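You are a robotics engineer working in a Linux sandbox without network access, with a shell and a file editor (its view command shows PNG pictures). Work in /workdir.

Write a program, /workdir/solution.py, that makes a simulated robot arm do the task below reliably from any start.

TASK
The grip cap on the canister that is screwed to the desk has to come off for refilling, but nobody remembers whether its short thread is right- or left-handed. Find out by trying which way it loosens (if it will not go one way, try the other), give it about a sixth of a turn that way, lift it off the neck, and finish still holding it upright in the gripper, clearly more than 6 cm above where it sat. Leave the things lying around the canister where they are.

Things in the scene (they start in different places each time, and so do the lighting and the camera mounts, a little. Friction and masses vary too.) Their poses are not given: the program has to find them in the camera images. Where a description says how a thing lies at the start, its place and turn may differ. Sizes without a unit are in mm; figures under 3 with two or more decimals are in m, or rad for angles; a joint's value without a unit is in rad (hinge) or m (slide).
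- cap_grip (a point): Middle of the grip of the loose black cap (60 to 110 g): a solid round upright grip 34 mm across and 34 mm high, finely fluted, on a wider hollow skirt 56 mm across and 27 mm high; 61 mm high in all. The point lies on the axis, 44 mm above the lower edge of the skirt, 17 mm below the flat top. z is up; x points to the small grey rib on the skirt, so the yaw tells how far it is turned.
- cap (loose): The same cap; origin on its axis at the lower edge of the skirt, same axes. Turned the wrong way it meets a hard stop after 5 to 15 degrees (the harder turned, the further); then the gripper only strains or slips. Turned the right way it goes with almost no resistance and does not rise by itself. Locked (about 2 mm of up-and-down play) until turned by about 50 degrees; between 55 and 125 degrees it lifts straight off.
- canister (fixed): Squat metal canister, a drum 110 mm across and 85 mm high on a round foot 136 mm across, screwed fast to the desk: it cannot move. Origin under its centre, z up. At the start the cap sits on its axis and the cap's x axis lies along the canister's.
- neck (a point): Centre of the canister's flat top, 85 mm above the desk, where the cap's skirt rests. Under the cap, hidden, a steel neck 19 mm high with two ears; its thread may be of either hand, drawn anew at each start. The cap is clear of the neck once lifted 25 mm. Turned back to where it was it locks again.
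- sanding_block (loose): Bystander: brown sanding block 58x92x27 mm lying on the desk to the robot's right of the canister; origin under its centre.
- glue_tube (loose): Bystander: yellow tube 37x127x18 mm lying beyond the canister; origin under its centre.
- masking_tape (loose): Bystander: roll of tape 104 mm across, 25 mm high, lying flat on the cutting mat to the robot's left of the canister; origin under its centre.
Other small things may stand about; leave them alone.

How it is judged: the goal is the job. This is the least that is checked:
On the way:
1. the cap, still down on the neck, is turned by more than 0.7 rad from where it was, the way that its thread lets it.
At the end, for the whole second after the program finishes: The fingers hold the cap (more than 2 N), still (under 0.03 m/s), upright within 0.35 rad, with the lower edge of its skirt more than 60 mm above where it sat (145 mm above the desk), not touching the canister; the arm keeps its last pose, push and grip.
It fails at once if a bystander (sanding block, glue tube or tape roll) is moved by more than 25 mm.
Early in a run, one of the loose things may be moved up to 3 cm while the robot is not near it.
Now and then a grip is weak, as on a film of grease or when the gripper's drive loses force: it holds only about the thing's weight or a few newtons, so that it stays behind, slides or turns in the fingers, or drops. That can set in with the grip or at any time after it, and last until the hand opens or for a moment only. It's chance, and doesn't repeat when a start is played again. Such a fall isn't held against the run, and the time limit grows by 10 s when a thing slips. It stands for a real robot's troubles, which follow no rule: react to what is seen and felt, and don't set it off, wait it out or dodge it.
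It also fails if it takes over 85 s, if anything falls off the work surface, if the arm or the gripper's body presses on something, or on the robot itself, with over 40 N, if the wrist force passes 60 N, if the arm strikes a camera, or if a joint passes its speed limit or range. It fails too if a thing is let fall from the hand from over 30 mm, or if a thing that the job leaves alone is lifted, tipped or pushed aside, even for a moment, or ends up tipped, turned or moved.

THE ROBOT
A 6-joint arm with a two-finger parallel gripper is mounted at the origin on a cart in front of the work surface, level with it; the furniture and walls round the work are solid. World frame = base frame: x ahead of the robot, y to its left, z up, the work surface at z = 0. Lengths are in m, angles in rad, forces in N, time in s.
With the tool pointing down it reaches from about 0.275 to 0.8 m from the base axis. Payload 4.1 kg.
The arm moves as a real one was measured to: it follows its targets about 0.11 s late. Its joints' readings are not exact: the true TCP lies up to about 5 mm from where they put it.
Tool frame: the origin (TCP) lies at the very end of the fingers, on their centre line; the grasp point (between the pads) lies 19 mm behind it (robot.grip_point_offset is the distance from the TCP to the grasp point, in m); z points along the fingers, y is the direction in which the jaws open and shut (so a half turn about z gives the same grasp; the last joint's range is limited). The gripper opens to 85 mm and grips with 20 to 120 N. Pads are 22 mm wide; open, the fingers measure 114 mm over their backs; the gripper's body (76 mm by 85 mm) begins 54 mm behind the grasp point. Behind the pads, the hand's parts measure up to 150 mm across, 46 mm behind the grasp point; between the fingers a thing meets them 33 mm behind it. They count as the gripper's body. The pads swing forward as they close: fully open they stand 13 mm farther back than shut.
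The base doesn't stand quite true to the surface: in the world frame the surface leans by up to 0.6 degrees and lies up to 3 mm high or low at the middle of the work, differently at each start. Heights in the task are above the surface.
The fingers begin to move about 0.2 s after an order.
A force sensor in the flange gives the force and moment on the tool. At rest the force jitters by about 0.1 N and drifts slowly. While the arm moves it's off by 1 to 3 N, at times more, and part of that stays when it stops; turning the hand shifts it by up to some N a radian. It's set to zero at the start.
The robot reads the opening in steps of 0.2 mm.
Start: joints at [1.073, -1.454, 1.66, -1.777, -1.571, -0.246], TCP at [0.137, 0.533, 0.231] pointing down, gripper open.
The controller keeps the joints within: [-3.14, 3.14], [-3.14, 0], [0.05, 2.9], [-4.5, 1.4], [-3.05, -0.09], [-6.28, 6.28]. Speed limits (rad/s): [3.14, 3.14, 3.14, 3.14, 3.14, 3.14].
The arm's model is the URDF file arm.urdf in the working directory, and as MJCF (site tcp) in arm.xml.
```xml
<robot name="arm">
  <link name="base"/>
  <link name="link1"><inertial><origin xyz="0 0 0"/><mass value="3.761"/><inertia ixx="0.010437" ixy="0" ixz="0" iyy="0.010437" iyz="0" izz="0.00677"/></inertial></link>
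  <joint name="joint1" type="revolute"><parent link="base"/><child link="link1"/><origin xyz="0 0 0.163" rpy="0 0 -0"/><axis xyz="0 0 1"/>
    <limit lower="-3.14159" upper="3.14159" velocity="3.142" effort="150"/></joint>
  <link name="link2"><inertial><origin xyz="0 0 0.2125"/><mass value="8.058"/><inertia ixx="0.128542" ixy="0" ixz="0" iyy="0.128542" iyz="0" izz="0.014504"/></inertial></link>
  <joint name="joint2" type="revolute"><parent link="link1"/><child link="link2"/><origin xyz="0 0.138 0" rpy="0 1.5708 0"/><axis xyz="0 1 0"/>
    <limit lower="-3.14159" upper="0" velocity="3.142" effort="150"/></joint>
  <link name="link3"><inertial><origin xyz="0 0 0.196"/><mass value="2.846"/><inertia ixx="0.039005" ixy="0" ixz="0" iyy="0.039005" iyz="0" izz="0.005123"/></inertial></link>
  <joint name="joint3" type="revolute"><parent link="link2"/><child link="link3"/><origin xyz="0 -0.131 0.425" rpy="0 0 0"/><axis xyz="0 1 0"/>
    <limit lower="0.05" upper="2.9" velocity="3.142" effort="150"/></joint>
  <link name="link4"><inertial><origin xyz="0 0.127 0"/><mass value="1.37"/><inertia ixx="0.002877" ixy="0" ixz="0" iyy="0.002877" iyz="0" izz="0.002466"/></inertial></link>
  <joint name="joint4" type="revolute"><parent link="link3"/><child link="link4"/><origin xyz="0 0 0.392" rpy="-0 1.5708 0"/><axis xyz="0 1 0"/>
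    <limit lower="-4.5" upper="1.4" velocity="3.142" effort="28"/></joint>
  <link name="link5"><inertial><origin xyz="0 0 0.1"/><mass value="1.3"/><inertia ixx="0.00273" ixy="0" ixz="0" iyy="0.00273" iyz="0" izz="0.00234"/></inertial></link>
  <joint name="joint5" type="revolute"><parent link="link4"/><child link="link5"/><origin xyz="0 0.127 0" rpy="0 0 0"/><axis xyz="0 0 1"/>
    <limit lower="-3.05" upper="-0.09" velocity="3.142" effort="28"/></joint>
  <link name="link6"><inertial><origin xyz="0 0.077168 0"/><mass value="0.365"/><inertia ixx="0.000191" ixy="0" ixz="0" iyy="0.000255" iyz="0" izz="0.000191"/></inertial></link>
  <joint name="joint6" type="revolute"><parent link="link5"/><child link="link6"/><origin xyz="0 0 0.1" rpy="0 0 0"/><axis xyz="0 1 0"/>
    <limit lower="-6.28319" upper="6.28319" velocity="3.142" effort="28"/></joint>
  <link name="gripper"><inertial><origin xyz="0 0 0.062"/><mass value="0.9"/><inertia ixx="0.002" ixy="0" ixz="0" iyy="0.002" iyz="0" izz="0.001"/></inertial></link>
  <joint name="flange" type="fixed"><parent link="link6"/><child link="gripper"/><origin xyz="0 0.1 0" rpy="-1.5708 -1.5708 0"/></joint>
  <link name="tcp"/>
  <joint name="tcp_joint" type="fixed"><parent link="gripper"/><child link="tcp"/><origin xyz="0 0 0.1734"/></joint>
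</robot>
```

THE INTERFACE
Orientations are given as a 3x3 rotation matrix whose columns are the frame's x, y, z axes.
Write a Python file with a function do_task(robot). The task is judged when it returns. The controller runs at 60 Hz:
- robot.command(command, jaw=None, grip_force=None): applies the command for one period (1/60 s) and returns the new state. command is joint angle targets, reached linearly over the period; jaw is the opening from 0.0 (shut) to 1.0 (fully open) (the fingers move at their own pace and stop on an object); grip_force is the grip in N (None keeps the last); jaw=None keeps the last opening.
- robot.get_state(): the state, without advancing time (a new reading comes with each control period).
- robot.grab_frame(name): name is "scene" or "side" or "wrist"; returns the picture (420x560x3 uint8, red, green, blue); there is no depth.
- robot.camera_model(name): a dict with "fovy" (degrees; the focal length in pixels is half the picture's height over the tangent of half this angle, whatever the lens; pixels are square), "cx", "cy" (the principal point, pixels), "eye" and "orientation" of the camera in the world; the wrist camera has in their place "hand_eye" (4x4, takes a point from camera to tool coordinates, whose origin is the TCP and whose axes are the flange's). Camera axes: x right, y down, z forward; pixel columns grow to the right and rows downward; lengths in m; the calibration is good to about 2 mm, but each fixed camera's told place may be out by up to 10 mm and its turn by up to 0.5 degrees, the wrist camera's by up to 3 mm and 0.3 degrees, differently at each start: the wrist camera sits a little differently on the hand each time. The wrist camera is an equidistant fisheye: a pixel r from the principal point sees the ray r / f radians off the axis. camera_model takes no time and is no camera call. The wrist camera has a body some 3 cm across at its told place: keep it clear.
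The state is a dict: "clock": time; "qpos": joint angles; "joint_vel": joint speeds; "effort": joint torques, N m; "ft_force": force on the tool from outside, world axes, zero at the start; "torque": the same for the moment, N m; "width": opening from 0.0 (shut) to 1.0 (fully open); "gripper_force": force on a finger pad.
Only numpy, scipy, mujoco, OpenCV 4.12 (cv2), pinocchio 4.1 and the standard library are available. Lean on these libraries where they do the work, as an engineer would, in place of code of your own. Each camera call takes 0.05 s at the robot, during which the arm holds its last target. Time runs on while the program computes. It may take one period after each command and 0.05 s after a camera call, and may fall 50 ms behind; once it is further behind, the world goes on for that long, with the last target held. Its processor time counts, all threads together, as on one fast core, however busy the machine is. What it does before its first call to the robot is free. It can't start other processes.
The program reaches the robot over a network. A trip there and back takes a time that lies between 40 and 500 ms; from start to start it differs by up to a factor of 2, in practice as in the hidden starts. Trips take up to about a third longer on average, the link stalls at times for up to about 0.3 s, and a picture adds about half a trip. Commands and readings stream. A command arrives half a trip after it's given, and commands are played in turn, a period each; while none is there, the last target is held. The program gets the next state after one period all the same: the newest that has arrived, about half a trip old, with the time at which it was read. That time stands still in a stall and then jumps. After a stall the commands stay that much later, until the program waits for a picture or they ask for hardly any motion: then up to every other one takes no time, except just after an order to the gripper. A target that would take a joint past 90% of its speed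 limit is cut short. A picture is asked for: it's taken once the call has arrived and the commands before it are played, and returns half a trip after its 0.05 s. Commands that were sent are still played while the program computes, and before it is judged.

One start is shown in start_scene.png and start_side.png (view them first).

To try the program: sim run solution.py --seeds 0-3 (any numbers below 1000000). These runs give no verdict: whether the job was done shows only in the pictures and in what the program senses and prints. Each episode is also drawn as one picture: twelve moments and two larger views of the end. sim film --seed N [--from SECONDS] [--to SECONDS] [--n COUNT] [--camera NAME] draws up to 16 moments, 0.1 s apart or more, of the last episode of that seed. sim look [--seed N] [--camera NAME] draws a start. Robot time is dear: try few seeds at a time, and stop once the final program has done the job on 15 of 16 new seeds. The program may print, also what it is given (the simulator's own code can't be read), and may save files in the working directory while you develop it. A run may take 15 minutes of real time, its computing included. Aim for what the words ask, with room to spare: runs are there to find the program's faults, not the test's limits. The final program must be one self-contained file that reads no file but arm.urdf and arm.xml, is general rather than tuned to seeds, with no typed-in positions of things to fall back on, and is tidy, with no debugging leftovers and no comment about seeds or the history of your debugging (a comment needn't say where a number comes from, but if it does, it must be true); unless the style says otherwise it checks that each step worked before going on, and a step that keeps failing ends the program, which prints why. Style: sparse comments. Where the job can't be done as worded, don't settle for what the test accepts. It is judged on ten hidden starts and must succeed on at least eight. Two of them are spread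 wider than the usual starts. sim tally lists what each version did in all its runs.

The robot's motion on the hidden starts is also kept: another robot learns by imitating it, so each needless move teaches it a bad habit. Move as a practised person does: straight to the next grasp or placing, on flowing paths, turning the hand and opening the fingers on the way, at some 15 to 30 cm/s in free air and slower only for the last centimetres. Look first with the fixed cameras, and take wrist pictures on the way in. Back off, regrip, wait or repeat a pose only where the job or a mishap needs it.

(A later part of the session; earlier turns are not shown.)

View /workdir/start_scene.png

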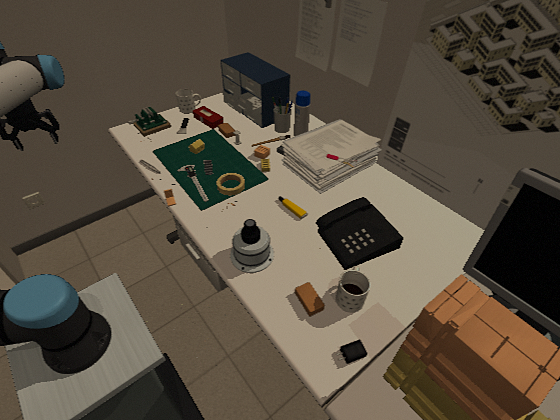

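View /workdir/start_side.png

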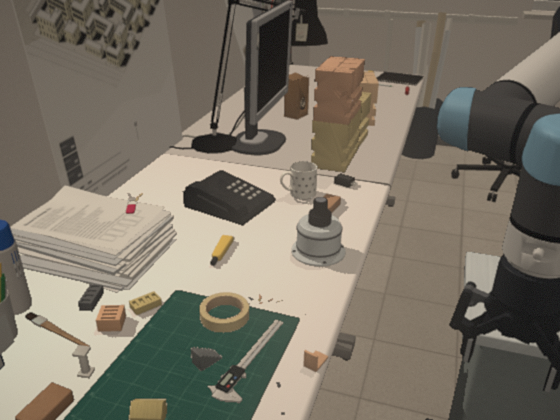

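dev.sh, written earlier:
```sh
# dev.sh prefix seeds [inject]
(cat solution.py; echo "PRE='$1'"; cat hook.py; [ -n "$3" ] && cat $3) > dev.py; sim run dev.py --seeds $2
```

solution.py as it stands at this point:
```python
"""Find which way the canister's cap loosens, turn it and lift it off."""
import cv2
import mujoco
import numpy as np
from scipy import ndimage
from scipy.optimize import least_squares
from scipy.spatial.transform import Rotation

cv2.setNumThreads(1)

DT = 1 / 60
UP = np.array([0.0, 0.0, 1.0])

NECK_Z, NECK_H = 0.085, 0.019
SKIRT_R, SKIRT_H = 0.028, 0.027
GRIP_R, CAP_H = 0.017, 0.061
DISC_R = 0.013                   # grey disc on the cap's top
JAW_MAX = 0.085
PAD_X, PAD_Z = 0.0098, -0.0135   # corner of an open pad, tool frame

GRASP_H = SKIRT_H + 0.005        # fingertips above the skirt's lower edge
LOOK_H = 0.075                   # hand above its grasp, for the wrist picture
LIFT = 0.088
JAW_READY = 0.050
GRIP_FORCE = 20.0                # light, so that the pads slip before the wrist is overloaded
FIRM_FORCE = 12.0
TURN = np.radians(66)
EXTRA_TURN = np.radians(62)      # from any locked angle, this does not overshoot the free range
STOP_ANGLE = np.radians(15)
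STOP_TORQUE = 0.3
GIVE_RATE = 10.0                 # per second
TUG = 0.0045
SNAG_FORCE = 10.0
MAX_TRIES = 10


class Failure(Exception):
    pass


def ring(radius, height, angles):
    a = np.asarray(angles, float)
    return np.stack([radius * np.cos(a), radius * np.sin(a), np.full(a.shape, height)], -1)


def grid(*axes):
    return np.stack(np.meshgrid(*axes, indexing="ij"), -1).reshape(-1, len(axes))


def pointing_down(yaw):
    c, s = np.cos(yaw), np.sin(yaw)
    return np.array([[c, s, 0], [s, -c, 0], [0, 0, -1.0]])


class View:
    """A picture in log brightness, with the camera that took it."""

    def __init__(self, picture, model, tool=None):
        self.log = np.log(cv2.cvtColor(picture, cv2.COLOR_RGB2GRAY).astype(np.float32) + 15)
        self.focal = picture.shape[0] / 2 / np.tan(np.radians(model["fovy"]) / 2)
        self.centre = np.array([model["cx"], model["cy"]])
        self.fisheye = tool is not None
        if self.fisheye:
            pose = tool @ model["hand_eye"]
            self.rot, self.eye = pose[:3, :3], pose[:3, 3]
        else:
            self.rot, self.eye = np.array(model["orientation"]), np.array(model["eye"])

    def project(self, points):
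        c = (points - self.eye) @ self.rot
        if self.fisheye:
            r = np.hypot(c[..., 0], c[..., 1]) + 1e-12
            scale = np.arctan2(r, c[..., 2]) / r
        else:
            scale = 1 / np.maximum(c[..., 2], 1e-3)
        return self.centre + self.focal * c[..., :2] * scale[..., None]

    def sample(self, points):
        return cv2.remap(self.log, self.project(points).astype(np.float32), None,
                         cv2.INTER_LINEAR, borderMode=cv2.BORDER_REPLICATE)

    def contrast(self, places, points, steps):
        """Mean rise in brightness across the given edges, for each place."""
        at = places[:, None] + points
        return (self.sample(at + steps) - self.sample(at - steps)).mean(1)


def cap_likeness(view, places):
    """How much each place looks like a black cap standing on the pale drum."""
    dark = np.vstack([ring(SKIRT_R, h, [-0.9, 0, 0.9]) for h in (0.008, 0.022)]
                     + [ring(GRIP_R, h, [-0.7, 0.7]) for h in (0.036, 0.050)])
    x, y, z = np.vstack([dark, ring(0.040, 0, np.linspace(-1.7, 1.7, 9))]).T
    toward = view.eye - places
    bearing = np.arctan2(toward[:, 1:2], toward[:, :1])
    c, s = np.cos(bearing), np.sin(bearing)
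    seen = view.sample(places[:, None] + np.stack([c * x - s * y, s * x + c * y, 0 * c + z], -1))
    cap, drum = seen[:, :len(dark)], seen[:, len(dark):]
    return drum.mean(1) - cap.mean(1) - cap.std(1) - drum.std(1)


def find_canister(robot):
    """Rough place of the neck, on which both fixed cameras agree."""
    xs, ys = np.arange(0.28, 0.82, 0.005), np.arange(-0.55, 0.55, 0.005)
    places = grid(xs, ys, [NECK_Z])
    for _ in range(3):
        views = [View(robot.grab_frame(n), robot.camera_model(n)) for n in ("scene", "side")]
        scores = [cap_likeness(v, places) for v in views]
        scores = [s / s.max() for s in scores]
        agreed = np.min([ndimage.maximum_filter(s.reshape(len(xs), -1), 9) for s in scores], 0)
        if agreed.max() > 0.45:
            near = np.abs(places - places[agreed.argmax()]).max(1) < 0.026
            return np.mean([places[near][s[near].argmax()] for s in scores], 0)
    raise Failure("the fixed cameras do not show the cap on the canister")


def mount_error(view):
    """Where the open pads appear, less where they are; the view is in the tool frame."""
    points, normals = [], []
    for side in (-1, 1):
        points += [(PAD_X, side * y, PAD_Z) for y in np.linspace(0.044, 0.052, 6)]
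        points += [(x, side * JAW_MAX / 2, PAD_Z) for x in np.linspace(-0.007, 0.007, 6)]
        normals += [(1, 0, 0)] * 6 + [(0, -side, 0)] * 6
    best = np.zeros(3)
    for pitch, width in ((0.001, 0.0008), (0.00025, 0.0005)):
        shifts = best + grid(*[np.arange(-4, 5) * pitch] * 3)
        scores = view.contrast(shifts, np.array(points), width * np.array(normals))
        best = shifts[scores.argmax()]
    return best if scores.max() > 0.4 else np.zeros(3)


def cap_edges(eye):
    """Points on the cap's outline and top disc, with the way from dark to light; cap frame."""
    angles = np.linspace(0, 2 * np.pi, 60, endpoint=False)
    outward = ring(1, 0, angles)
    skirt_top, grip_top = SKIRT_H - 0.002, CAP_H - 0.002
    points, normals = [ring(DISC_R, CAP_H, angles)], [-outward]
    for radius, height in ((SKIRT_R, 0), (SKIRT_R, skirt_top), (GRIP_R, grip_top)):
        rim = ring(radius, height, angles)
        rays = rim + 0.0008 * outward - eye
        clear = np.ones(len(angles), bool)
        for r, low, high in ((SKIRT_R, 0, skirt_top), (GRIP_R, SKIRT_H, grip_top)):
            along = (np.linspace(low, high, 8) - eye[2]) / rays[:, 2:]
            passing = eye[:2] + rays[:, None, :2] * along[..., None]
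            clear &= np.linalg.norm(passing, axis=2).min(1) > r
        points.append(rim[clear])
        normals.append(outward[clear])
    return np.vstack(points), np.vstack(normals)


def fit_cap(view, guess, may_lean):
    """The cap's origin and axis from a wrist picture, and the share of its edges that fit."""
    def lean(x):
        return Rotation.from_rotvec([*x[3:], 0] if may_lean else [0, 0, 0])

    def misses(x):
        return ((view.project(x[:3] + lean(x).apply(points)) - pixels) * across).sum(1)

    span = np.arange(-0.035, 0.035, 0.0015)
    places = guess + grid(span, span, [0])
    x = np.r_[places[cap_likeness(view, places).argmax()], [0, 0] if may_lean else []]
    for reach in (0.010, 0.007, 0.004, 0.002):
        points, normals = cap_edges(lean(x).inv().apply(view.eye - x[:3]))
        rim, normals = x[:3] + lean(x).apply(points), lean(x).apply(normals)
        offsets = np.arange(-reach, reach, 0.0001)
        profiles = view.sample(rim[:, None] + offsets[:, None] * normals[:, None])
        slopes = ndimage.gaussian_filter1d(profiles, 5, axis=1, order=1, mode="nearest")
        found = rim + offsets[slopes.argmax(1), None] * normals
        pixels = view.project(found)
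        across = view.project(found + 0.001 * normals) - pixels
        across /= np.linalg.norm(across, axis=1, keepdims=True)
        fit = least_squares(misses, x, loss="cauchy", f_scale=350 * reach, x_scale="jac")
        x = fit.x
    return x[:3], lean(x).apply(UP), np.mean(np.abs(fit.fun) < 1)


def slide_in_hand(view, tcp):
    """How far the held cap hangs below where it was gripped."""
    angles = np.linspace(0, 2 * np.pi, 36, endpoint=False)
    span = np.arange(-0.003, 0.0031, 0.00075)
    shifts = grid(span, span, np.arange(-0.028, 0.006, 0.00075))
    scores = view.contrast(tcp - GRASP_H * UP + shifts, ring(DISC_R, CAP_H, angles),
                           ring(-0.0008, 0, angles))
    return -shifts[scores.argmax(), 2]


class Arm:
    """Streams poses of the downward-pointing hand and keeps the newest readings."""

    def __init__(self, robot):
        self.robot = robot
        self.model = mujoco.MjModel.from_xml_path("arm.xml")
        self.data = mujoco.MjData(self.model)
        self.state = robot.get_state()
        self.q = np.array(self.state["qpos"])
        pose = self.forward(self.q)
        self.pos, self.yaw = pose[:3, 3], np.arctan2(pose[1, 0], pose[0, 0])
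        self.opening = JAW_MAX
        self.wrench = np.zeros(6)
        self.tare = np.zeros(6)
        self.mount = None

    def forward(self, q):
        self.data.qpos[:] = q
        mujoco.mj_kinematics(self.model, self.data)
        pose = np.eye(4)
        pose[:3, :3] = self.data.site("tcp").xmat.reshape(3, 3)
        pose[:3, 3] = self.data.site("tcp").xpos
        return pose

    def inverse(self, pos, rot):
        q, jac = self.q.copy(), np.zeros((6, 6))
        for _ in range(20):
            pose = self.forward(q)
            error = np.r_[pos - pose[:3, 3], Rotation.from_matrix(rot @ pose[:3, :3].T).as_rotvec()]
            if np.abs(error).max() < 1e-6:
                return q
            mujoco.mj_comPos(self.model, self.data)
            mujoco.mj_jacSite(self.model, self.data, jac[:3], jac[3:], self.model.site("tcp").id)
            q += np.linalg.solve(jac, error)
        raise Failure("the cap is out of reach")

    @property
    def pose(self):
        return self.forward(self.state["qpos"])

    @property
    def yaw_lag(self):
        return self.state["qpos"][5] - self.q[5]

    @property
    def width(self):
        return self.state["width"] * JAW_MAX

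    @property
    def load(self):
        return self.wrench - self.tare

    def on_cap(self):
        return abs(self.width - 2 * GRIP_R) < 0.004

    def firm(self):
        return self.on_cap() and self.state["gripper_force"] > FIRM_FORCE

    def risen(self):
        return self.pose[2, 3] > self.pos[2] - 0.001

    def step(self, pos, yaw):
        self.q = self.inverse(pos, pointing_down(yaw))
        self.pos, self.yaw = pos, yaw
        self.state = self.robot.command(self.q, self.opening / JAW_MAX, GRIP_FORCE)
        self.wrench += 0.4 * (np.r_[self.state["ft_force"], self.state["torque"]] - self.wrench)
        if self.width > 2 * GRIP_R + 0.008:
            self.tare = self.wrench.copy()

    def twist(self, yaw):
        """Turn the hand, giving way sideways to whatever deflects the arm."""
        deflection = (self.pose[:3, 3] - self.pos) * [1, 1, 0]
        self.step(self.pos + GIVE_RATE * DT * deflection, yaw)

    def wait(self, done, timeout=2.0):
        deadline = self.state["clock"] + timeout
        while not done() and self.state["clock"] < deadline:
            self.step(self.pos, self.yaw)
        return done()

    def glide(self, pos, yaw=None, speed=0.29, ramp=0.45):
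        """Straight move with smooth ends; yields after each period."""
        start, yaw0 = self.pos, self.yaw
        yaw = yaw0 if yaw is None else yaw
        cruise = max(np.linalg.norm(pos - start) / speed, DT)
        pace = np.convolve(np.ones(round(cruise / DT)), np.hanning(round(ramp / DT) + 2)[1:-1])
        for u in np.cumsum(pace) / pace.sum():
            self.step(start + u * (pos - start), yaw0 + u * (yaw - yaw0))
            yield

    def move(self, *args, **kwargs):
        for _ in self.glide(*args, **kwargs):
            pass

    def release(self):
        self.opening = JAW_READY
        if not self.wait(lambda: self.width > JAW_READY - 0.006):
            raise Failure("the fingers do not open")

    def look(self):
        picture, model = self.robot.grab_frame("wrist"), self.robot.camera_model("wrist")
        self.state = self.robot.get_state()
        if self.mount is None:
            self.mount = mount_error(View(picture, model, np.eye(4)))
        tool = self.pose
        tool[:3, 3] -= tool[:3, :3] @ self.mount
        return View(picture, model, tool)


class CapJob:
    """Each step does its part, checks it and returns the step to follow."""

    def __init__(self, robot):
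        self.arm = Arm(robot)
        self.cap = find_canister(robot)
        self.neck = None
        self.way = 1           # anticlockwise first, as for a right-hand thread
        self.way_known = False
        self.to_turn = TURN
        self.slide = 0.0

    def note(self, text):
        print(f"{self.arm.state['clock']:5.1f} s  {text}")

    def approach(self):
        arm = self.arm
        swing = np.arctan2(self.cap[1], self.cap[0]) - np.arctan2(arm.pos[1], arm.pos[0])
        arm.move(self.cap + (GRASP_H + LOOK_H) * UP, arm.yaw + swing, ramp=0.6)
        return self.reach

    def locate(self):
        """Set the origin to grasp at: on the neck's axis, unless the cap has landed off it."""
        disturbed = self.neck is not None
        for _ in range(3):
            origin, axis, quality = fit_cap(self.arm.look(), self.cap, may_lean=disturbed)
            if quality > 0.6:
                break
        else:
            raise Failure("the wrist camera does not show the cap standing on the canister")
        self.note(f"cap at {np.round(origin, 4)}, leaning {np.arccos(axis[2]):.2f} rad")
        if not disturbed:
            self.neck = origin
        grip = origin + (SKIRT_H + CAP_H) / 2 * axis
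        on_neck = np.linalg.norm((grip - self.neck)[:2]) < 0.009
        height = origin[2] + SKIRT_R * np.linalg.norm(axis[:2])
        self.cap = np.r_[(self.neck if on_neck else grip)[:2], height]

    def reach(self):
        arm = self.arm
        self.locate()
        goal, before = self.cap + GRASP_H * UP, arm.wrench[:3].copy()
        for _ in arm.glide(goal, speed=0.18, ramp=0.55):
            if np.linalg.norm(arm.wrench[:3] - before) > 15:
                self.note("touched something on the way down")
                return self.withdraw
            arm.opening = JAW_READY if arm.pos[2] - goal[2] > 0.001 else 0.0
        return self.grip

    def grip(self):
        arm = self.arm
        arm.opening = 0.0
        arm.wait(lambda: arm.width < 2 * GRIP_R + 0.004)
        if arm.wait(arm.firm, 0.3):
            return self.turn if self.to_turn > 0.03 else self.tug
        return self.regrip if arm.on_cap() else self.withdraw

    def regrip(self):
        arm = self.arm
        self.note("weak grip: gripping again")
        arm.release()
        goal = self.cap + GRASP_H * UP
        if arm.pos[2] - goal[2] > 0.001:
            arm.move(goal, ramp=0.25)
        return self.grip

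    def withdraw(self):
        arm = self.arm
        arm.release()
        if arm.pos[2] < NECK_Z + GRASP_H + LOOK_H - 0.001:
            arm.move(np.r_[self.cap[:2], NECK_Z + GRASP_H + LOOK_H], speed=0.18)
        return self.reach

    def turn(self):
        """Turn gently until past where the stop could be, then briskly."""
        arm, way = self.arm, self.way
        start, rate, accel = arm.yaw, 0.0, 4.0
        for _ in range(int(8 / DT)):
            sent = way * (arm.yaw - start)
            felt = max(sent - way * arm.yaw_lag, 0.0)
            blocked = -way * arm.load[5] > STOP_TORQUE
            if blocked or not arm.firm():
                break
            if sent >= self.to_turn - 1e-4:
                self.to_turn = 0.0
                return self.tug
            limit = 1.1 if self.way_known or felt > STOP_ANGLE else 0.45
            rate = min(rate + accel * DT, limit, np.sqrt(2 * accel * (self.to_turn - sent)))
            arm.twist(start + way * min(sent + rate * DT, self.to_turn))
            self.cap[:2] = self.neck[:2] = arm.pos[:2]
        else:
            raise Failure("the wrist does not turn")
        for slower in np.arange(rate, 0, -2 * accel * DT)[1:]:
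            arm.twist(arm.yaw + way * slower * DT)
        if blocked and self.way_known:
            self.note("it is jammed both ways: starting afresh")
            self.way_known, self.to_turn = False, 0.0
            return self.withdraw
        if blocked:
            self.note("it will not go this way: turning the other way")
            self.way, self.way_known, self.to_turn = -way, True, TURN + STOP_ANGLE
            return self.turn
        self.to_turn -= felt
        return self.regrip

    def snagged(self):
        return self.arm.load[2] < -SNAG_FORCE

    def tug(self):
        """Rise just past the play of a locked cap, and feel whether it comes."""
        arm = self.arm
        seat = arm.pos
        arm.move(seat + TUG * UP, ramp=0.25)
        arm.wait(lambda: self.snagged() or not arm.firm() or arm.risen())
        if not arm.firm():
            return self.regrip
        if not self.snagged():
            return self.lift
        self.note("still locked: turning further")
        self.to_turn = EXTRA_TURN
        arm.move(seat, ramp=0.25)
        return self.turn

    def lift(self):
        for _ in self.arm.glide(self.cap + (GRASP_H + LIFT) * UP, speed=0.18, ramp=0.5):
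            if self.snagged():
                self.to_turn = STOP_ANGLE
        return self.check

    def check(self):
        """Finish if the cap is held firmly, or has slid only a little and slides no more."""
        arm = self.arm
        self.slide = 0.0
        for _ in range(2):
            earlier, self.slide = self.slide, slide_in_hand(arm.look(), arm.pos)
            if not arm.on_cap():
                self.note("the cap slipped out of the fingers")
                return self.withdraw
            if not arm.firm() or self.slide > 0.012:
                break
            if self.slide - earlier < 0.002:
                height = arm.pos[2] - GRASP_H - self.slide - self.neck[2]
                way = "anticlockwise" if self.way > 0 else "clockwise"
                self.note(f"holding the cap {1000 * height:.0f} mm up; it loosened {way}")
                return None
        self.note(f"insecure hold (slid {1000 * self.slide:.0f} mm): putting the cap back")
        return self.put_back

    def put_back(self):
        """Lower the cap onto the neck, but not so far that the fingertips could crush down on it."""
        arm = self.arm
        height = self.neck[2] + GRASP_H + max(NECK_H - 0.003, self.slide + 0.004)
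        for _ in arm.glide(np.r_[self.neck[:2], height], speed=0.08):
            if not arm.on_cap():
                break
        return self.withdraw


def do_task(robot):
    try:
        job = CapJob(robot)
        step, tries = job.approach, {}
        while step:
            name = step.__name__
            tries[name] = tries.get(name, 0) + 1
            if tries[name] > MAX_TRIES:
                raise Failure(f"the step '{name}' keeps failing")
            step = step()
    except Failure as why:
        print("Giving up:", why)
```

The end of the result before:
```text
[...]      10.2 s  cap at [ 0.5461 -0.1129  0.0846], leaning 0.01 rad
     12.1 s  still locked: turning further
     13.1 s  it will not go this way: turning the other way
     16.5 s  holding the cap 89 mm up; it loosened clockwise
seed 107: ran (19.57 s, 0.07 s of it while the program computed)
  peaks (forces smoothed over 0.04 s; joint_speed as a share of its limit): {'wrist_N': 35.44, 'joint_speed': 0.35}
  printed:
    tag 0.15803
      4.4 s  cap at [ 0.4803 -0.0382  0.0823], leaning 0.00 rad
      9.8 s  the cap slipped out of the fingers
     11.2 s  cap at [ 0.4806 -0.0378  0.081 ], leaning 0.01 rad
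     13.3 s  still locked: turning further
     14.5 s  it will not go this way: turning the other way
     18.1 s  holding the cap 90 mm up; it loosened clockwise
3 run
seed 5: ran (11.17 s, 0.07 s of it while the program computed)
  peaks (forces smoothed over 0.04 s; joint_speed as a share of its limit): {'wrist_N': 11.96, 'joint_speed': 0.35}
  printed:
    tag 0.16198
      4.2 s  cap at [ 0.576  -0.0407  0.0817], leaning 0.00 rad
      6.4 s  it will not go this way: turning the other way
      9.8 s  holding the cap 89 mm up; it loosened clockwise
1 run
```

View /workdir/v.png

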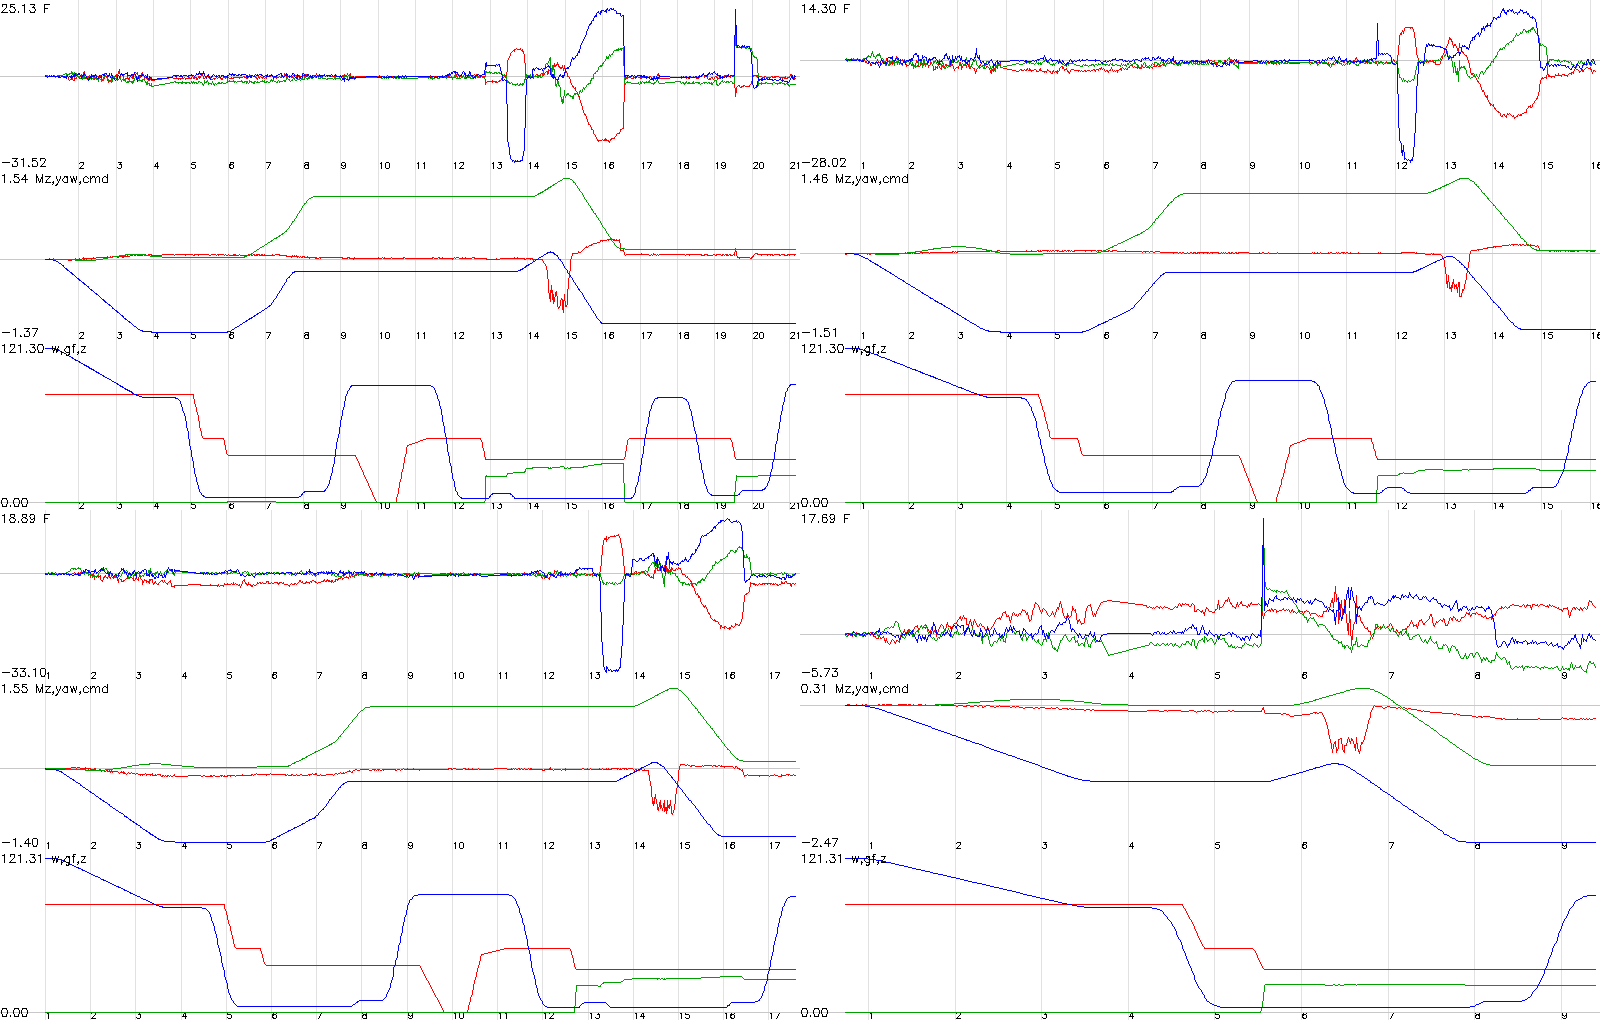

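```bash
cd /workdir; cat > t9.py <<'E'
from solution import *
import pickle,glob,sys
np.set_printoptions(precision=2,suppress=True,linewidth=170)
class R: 
    def get_state(s): return {'qpos':np.zeros(6)}
A=Arm(R())
for f in sorted(glob.glob('data/[a-j]_0.?????.pkl'),key=lambda f:f[7:]+f):
    m,P,L=pickle.load(open(f,'rb')); g=np.array([l[4]['gripper_force'] for l in L]); F=np.array([l[4]['ft_force'] for l in L])
    W=[p for p in P if p[0]=='wrist']
    for i in np.where((g[1:]>10)&(g[:-1]<=10))[0]:
        if i+14>len(L) or g[i-8]>1: continue
        yaw=L[i][2]; y=pointing_down(yaw)[:,1]; d=np.mean([A.forward(L[k][4]['qpos'])[:3,3] for k in range(i+8,i+12)],0)-L[i][1]
        print(f,'yaw %5.2f'%yaw,'xy',L[i][1][:2],'mount',m*1e3,'Fjaw %5.1f'%((F[i+6:i+12].mean(0)-F[i-8:i-3].mean(0))@y),'defl %5.2f'%(d@y*1e3),'qd@pic',np.abs(W[0][3]['joint_vel']).max().round(3))
E
python3 t9.py
```

```text
data/d_0.13162.pkl yaw  0.16 xy [0.52 0.07] mount [ 0.75 -2.   -1.75] Fjaw  -7.8 defl -0.83 qd@pic 0.002
data/e_0.13162.pkl yaw  0.16 xy [0.52 0.07] mount [ 0.75 -2.   -1.75] Fjaw  -7.8 defl -0.83 qd@pic 0.002
data/e_0.13162.pkl yaw  1.31 xy [0.52 0.07] mount [ 0.75 -2.   -1.75] Fjaw  -0.4 defl  0.08 qd@pic 0.002
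data/c_0.13627.pkl yaw -0.15 xy [ 0.49 -0.08] mount [-2.   2.1  1. ] Fjaw  -8.2 defl -0.75 qd@pic 0.002
data/c_0.13627.pkl yaw -1.20 xy [ 0.49 -0.07] mount [-2.   2.1  1. ] Fjaw  -0.5 defl -0.17 qd@pic 0.002
data/h_0.13994.pkl yaw  1.10 xy [ 0.5  -0.03] mount [-1.5   2.25  0.25] Fjaw  -1.5 defl -0.04 qd@pic 0.001
data/h_0.13994.pkl yaw  0.09 xy [ 0.5  -0.03] mount [-1.5   2.25  0.25] Fjaw  -8.7 defl -0.79 qd@pic 0.001
data/i_0.13994.pkl yaw  1.10 xy [ 0.5  -0.03] mount [-1.5   2.25  0.25] Fjaw  -2.3 defl -0.05 qd@pic 0.001
data/i_0.13994.pkl yaw  0.10 xy [ 0.5  -0.03] mount [-1.5   2.25  0.25] Fjaw -13.0 defl -1.18 qd@pic 0.001
data/h_0.14293.pkl yaw  0.96 xy [ 0.55 -0.11] mount [ 2.75 -1.25  0.  ] Fjaw   0.5 defl  0.12 qd@pic 0.004
data/i_0.14293.pkl yaw  0.96 xy [ 0.55 -0.11] mount [ 2.75 -1.25  0.  ] Fjaw  -0.1 defl  0.08 qd@pic 0.004
data/c_0.14550.pkl yaw -0.21 xy [ 0.53 -0.14] mount [-1.25 -0.65  1.25] Fjaw  -4.2 defl -0.43 qd@pic 0.002
data/c_0.14550.pkl yaw  0.56 xy [ 0.53 -0.14] mount [-1.25 -0.65  1.25] Fjaw   0.1 defl  0.08 qd@pic 0.002
data/c_0.14550.pkl yaw  1.31 xy [ 0.53 -0.14] mount [-1.25 -0.65  1.25] Fjaw  -0.4 defl  0.07 qd@pic 0.002
data/a_0.14559.pkl yaw -0.01 xy [ 0.6  -0.03] mount [-1.75  1.    0.  ] Fjaw  -9.0 defl -1.04 qd@pic 0.002
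data/b_0.14559.pkl yaw -0.01 xy [ 0.6  -0.03] mount [-1.75  1.    0.  ] Fjaw  -9.0 defl -1.04 qd@pic 0.002
data/a_0.14955.pkl yaw -0.04 xy [ 0.55 -0.02] mount [ 0.5   0.75 -1.25] Fjaw  -3.8 defl -0.42 qd@pic 0.002
data/b_0.14955.pkl yaw -0.04 xy [ 0.55 -0.02] mount [ 0.5   0.75 -1.25] Fjaw  -3.8 defl -0.40 qd@pic 0.002
data/b_0.14955.pkl yaw  1.12 xy [ 0.55 -0.02] mount [ 0.5   0.75 -1.25] Fjaw  -0.1 defl  0.11 qd@pic 0.002
data/f_0.14955.pkl yaw -0.04 xy [ 0.55 -0.02] mount [ 0.5   0.75 -1.25] Fjaw  -3.6 defl -0.38 qd@pic 0.002
data/d_0.15209.pkl yaw  0.09 xy [0.65 0.06] mount [-1.25  0.25 -1.5 ] Fjaw  -4.4 defl -0.56 qd@pic 0.003
data/d_0.15209.pkl yaw  1.24 xy [0.65 0.06] mount [-1.25  0.25 -1.5 ] Fjaw  -0.3 defl  0.05 qd@pic 0.003
data/f_0.15297.pkl yaw  0.22 xy [0.51 0.11] mount [-1.5   1.25 -2.  ] Fjaw -11.8 defl -1.18 qd@pic 0.001
data/a_0.15316.pkl yaw -0.13 xy [ 0.61 -0.09] mount [-1.25  1.5  -1.  ] Fjaw  -6.3 defl -0.77 qd@pic 0.001
data/b_0.15316.pkl yaw -0.13 xy [ 0.61 -0.09] mount [-1.25  1.5  -1.  ] Fjaw  -6.2 defl -0.77 qd@pic 0.001
data/c_0.15361.pkl yaw  0.04 xy [0.7  0.01] mount [-1.    1.85 -0.5 ] Fjaw  -0.9 defl -0.07 qd@pic 0.004
data/c_0.15361.pkl yaw  1.19 xy [0.69 0.02] mount [-1.    1.85 -0.5 ] Fjaw   1.2 defl  1.05 qd@pic 0.004
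data/i_0.15803.pkl yaw  1.08 xy [ 0.48 -0.04] mount [0.25 1.25 1.25] Fjaw  -0.0 defl  0.07 qd@pic 0.001
data/c_0.16043.pkl yaw  0.10 xy [0.53 0.05] mount [ 0.25  2.85 -1.5 ] Fjaw  -3.0 defl -0.35 qd@pic 0.003
data/c_0.16043.pkl yaw -1.01 xy [0.53 0.05] mount [ 0.25  2.85 -1.5 ] Fjaw   0.1 defl -0.10 qd@pic 0.003
data/e_0.16126.pkl yaw  0.06 xy [0.56 0.03] mount [ 2.25  0.   -2.25] Fjaw  -8.7 defl -0.98 qd@pic 0.001
data/e_0.16126.pkl yaw  1.21 xy [0.56 0.03] mount [ 2.25  0.   -2.25] Fjaw  -0.6 defl  0.06 qd@pic 0.001
data/a_0.16198.pkl yaw -0.06 xy [ 0.58 -0.04] mount [2.5  1.25 1.  ] Fjaw  -7.1 defl -0.86 qd@pic 0.004
data/j_0.16198.pkl yaw -0.06 xy [ 0.58 -0.04] mount [2.25 1.25 1.  ] Fjaw  -8.2 defl -1.00 qd@pic 0.005
data/c_0.16298.pkl yaw  0.17 xy [0.58 0.1 ] mount [ 1.    1.1  -1.75] Fjaw  -1.1 defl -0.10 qd@pic 0.003
data/c_0.16298.pkl yaw  1.32 xy [0.58 0.1 ] mount [ 1.    1.1  -1.75] Fjaw   0.8 defl  0.53 qd@pic 0.003
data/f_0.16298.pkl yaw  0.17 xy [0.58 0.1 ] mount [ 1.    0.5  -1.75] Fjaw  -4.4 defl -0.49 qd@pic 0.002
data/a_0.16908.pkl yaw  0.04 xy [0.62 0.01] mount [1.   0.75 2.25] Fjaw  -1.6 defl -0.21 qd@pic 0.0
data/a_0.17787.pkl yaw -0.06 xy [ 0.55 -0.03] mount [-0.75 -1.5  -0.5 ] Fjaw  -4.7 defl -0.51 qd@pic 0.001
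data/b_0.17787.pkl yaw -0.06 xy [ 0.55 -0.03] mount [-0.75 -1.5  -0.5 ] Fjaw  -4.7 defl -0.51 qd@pic 0.001
data/b_0.17787.pkl yaw -1.14 xy [ 0.55 -0.03] mount [-0.75 -1.5  -0.5 ] Fjaw   0.9 defl -0.05 qd@pic 0.001
data/b_0.17787.pkl yaw -1.14 xy [ 0.55 -0.03] mount [-0.75 -1.5  -0.5 ] Fjaw  -5.2 defl -0.60 qd@pic 0.001
data/f_0.17787.pkl yaw -0.06 xy [ 0.55 -0.03] mount [-0.75 -1.5  -0.5 ] Fjaw  -4.3 defl -0.50 qd@pic 0.002
```

```bash
cd /workdir; python3 - <<'E'
s=open('solution.py').read()
def rep(a,b):
    global s
    assert s.count(a)==1,a
    s=s.replace(a,b)
rep("JAW_READY = 0.050\n","AIM_TRIM = np.array([0, 0.0012, 0])  # closing forces show the hand lands right of its aim\nJAW_READY = 0.050\n")
rep("        if not disturbed:\n","        origin = origin + AIM_TRIM\n        if not disturbed:\n")
open('solution.py','w').write(s)
E
bash dev.sh k 210,107 inj4.py | grep -v drawn;  sim run solution.py --seeds 300-307 | grep -v drawn
```

```text
seed 210: ran (19.73 s, 0.07 s of it while the program computed)
  peaks (forces smoothed over 0.04 s; joint_speed as a share of its limit): {'wrist_N': 32.62, 'joint_speed': 0.35}
  printed:
    tag 0.13994
      4.5 s  cap at [ 0.4966 -0.0328  0.0818], leaning 0.00 rad
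      9.9 s  the cap slipped out of the fingers
     11.3 s  cap at [ 0.4969 -0.0321  0.08  ], leaning 0.01 rad
     13.4 s  still locked: turning further
     14.6 s  it will not go this way: turning the other way
     18.3 s  holding the cap 89 mm up; it loosened clockwise
seed 107: ran (19.52 s, 0.07 s of it while the program computed)
  peaks (forces smoothed over 0.04 s; joint_speed as a share of its limit): {'wrist_N': 40.34, 'joint_speed': 0.35}
  printed:
    tag 0.15803
      4.4 s  cap at [ 0.4803 -0.0382  0.0823], leaning 0.00 rad
      9.8 s  the cap slipped out of the fingers
     11.2 s  cap at [ 0.4806 -0.0378  0.0809], leaning 0.01 rad
     13.3 s  still locked: turning further
     14.4 s  it will not go this way: turning the other way
     18.1 s  holding the cap 89 mm up; it loosened clockwise
2 run
seed 300: ran (10.33 s, 0.1 s of it while the program computed)
  peaks (forces smoothed over 0.04 s; joint_speed as a share of its limit): {'wrist_N': 8.18, 'joint_speed': 0.35}
  printed:
      3.5 s  cap at [0.4749 0.0971 0.0826], leaning 0.00 rad
      5.6 s  it will not go this way: turning the other way
      8.9 s  holding the cap 86 mm up; it loosened clockwise
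seed 301: ran (11.4 s, 0.1 s of it while the program computed)
  peaks (forces smoothed over 0.04 s; joint_speed as a share of its limit): {'wrist_N': 3.1, 'joint_speed': 0.35}
  printed:
      4.4 s  cap at [0.5332 0.0226 0.0814], leaning 0.00 rad
      9.9 s  holding the cap 87 mm up; it loosened anticlockwise
seed 302: ran (13.38 s, 0.1 s of it while the program computed)
  peaks (forces smoothed over 0.04 s; joint_speed as a share of its limit): {'wrist_N': 7.69, 'joint_speed': 0.35}
  printed:
      4.5 s  cap at [ 0.5253 -0.1001  0.0829], leaning 0.00 rad
      6.8 s  it will not go this way: turning the other way
      7.4 s  weak grip: gripping again
     12.0 s  holding the cap 87 mm up; it loosened clockwise
seed 303: ran (12.27 s, 0.07 s of it while the program computed)
  peaks (forces smoothed over 0.04 s; joint_speed as a share of its limit): {'wrist_N': 8.43, 'joint_speed': 0.35}
  printed:
      4.5 s  cap at [0.5311 0.0048 0.0804], leaning 0.00 rad
      7.0 s  it will not go this way: turning the other way
     10.8 s  holding the cap 90 mm up; it loosened clockwise
seed 304: ran (11.17 s, 0.08 s of it while the program computed)
  peaks (forces smoothed over 0.04 s; joint_speed as a share of its limit): {'wrist_N': 2.81, 'joint_speed': 0.35}
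  printed:
      4.4 s  cap at [0.6478 0.088  0.0844], leaning 0.00 rad
      9.7 s  holding the cap 89 mm up; it loosened anticlockwise
seed 305: ran (10.32 s, 0.06 s of it while the program computed)
  peaks (forces smoothed over 0.04 s; joint_speed as a share of its limit): {'wrist_N': 3.57, 'joint_speed': 0.35}
  printed:
      3.7 s  cap at [0.4771 0.0794 0.0819], leaning 0.00 rad
      8.9 s  holding the cap 87 mm up; it loosened anticlockwise
seed 306: ran (11.59 s, 0.09 s of it while the program computed)
  peaks (forces smoothed over 0.04 s; joint_speed as a share of its limit): {'wrist_N': 3.56, 'joint_speed': 0.35}
  printed:
      4.6 s  cap at [0.5985 0.0252 0.0857], leaning 0.00 rad
     10.1 s  holding the cap 88 mm up; it loosened anticlockwise
seed 307: ran (10.71 s, 0.09 s of it while the program computed)
  peaks (forces smoothed over 0.04 s; joint_speed as a share of its limit): {'wrist_N': 2.97, 'joint_speed': 0.35}
  printed:
      4.3 s  cap at [ 0.6075 -0.0509  0.0826], leaning 0.00 rad
      9.3 s  holding the cap 88 mm up; it loosened anticlockwise
8 run
```

```bash
cd /workdir; sim run solution.py --seeds 308-315 | grep -v drawn; python3 - <<'E'
import cv2,glob,numpy as np
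T=[]
for s in range(300,316):
    im=cv2.imread(sorted(glob.glob(f'pics/film_*_{s}.png'))[-1])[675:,600:]
    t=cv2.resize(im[40:370,130:460],(400,400)); cv2.putText(t,str(s),(5,20),0,.7,(0,255,255),2); T.append(t)
cv2.imwrite('v.png',np.vstack([np.hstack(T[i:i+4]) for i in range(0,16,4)]))
E
sim tally | tail -3; sed -n 1,45p solution.py
```

View /workdir/v.png

```text
seed 308: ran (12.01 s, 0.08 s of it while the program computed)
  peaks (forces smoothed over 0.04 s; joint_speed as a share of its limit): {'wrist_N': 7.83, 'joint_speed': 0.35}
  printed:
      4.5 s  cap at [ 0.507  -0.0804  0.0812], leaning 0.00 rad
      6.9 s  it will not go this way: turning the other way
     10.6 s  holding the cap 87 mm up; it loosened clockwise
seed 309: ran (11.59 s, 0.1 s of it while the program computed)
  peaks (forces smoothed over 0.04 s; joint_speed as a share of its limit): {'wrist_N': 3.01, 'joint_speed': 0.35}
  printed:
      4.7 s  cap at [ 0.5905 -0.0783  0.0821], leaning 0.00 rad
     10.1 s  holding the cap 89 mm up; it loosened anticlockwise
seed 310: ran (11.17 s, 0.12 s of it while the program computed)
  peaks (forces smoothed over 0.04 s; joint_speed as a share of its limit): {'wrist_N': 7.22, 'joint_speed': 0.35}
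  printed:
      4.1 s  cap at [ 0.554  -0.0008  0.0801], leaning 0.00 rad
      6.3 s  it will not go this way: turning the other way
      9.8 s  holding the cap 89 mm up; it loosened clockwise
seed 311: ran (11.08 s, 0.1 s of it while the program computed)
  peaks (forces smoothed over 0.04 s; joint_speed as a share of its limit): {'wrist_N': 4.83, 'joint_speed': 0.35}
  printed:
      4.2 s  cap at [ 0.5827 -0.0446  0.0844], leaning 0.00 rad
      6.3 s  it will not go this way: turning the other way
      9.7 s  holding the cap 89 mm up; it loosened clockwise
seed 312: ran (11.24 s, 0.06 s of it while the program computed)
  peaks (forces smoothed over 0.04 s; joint_speed as a share of its limit): {'wrist_N': 7.53, 'joint_speed': 0.35}
  printed:
      4.3 s  cap at [ 0.5486 -0.1074  0.0831], leaning 0.00 rad
      6.5 s  it will not go this way: turning the other way
      9.8 s  holding the cap 88 mm up; it loosened clockwise
seed 313: ran (11.47 s, 0.08 s of it while the program computed)
  peaks (forces smoothed over 0.04 s; joint_speed as a share of its limit): {'wrist_N': 11.05, 'joint_speed': 0.35}
  printed:
      4.3 s  cap at [ 0.5869 -0.0268  0.0804], leaning 0.00 rad
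      6.6 s  it will not go this way: turning the other way
     10.0 s  holding the cap 88 mm up; it loosened clockwise
seed 314: ran (11.99 s, 0.1 s of it while the program computed)
  peaks (forces smoothed over 0.04 s; joint_speed as a share of its limit): {'wrist_N': 6.16, 'joint_speed': 0.35}
  printed:
      4.2 s  cap at [0.5945 0.0651 0.0832], leaning 0.00 rad
      6.5 s  it will not go this way: turning the other way
     10.6 s  holding the cap 86 mm up; it loosened clockwise
seed 315: ran (12.37 s, 0.07 s of it while the program computed)
  peaks (forces smoothed over 0.04 s; joint_speed as a share of its limit): {'wrist_N': 9.86, 'joint_speed': 0.35}
  printed:
      4.7 s  cap at [ 0.5208 -0.0433  0.0834], leaning 0.00 rad
      7.2 s  it will not go this way: turning the other way
     10.9 s  holding the cap 88 mm up; it loosened clockwise
8 run
version 14, dev.py: 1 runs, on seeds 5; peak wrist force 12 N, highest fall 0 mm, largest shift of a thing to be left alone 0 mm
version 15, dev.py: 2 runs, on seeds 107,210; peak wrist force 40 N, highest fall 0 mm, largest shift of a thing to be left alone 0 mm
version 16, solution.py as it stands: 16 runs, on seeds 300-315; peak wrist force 11 N, highest fall 0 mm, largest shift of a thing to be left alone 0 mm
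"""Find which way the canister's cap loosens, turn it and lift it off."""
import cv2
import mujoco
import numpy as np
from scipy import ndimage
from scipy.optimize import least_squares
from scipy.spatial.transform import Rotation

cv2.setNumThreads(1)

DT = 1 / 60
UP = np.array([0.0, 0.0, 1.0])

NECK_Z, NECK_H = 0.085, 0.019
SKIRT_R, SKIRT_H = 0.028, 0.027
GRIP_R, CAP_H = 0.017, 0.061
DISC_R = 0.013                   # grey disc on the cap's top
JAW_MAX = 0.085
PAD_X, PAD_Z = 0.0098, -0.0135   # corner of an open pad, tool frame

GRASP_H = SKIRT_H + 0.005        # fingertips above the skirt's lower edge
LOOK_H = 0.075                   # hand above its grasp, for the wrist picture
LIFT = 0.088
AIM_TRIM = np.array([0, 0.0012, 0])  # closing forces show the hand lands right of its aim
JAW_READY = 0.050
GRIP_FORCE = 20.0                # light, so that the pads slip before the wrist is overloaded
FIRM_FORCE = 12.0
TURN = np.radians(66)
EXTRA_TURN = np.radians(62)      # from any locked angle, this does not overshoot the free range
STOP_ANGLE = np.radians(15)
STOP_TORQUE = 0.3
GIVE_RATE = 10.0                 # per second
TUG = 0.0045
SNAG_FORCE = 10.0
MAX_TRIES = 10


class Failure(Exception):
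    pass


def ring(radius, height, angles):
    a = np.asarray(angles, float)
    return np.stack([radius * np.cos(a), radius * np.sin(a), np.full(a.shape, height)], -1)
```

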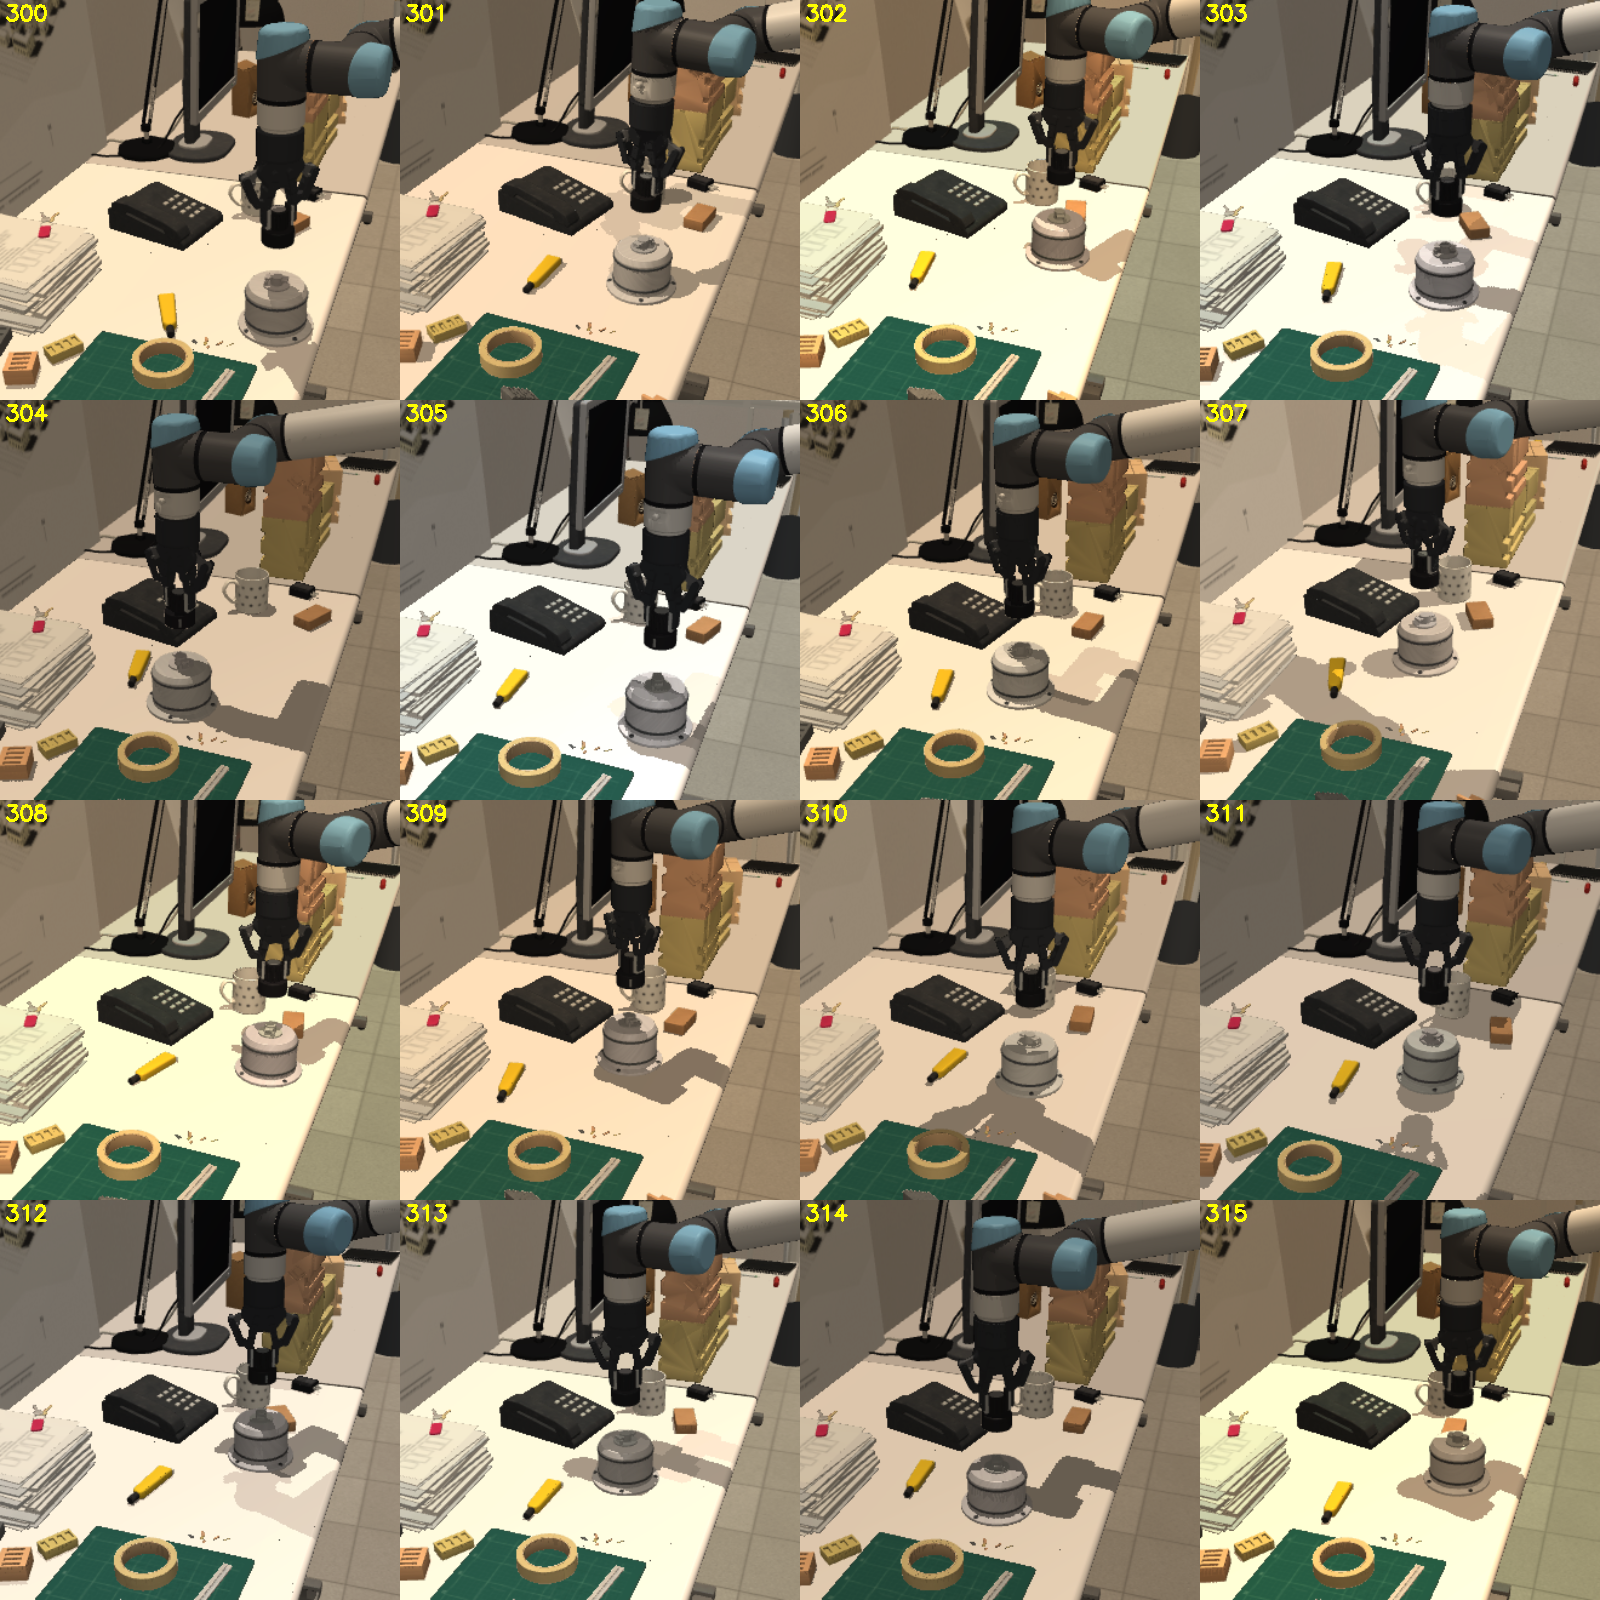

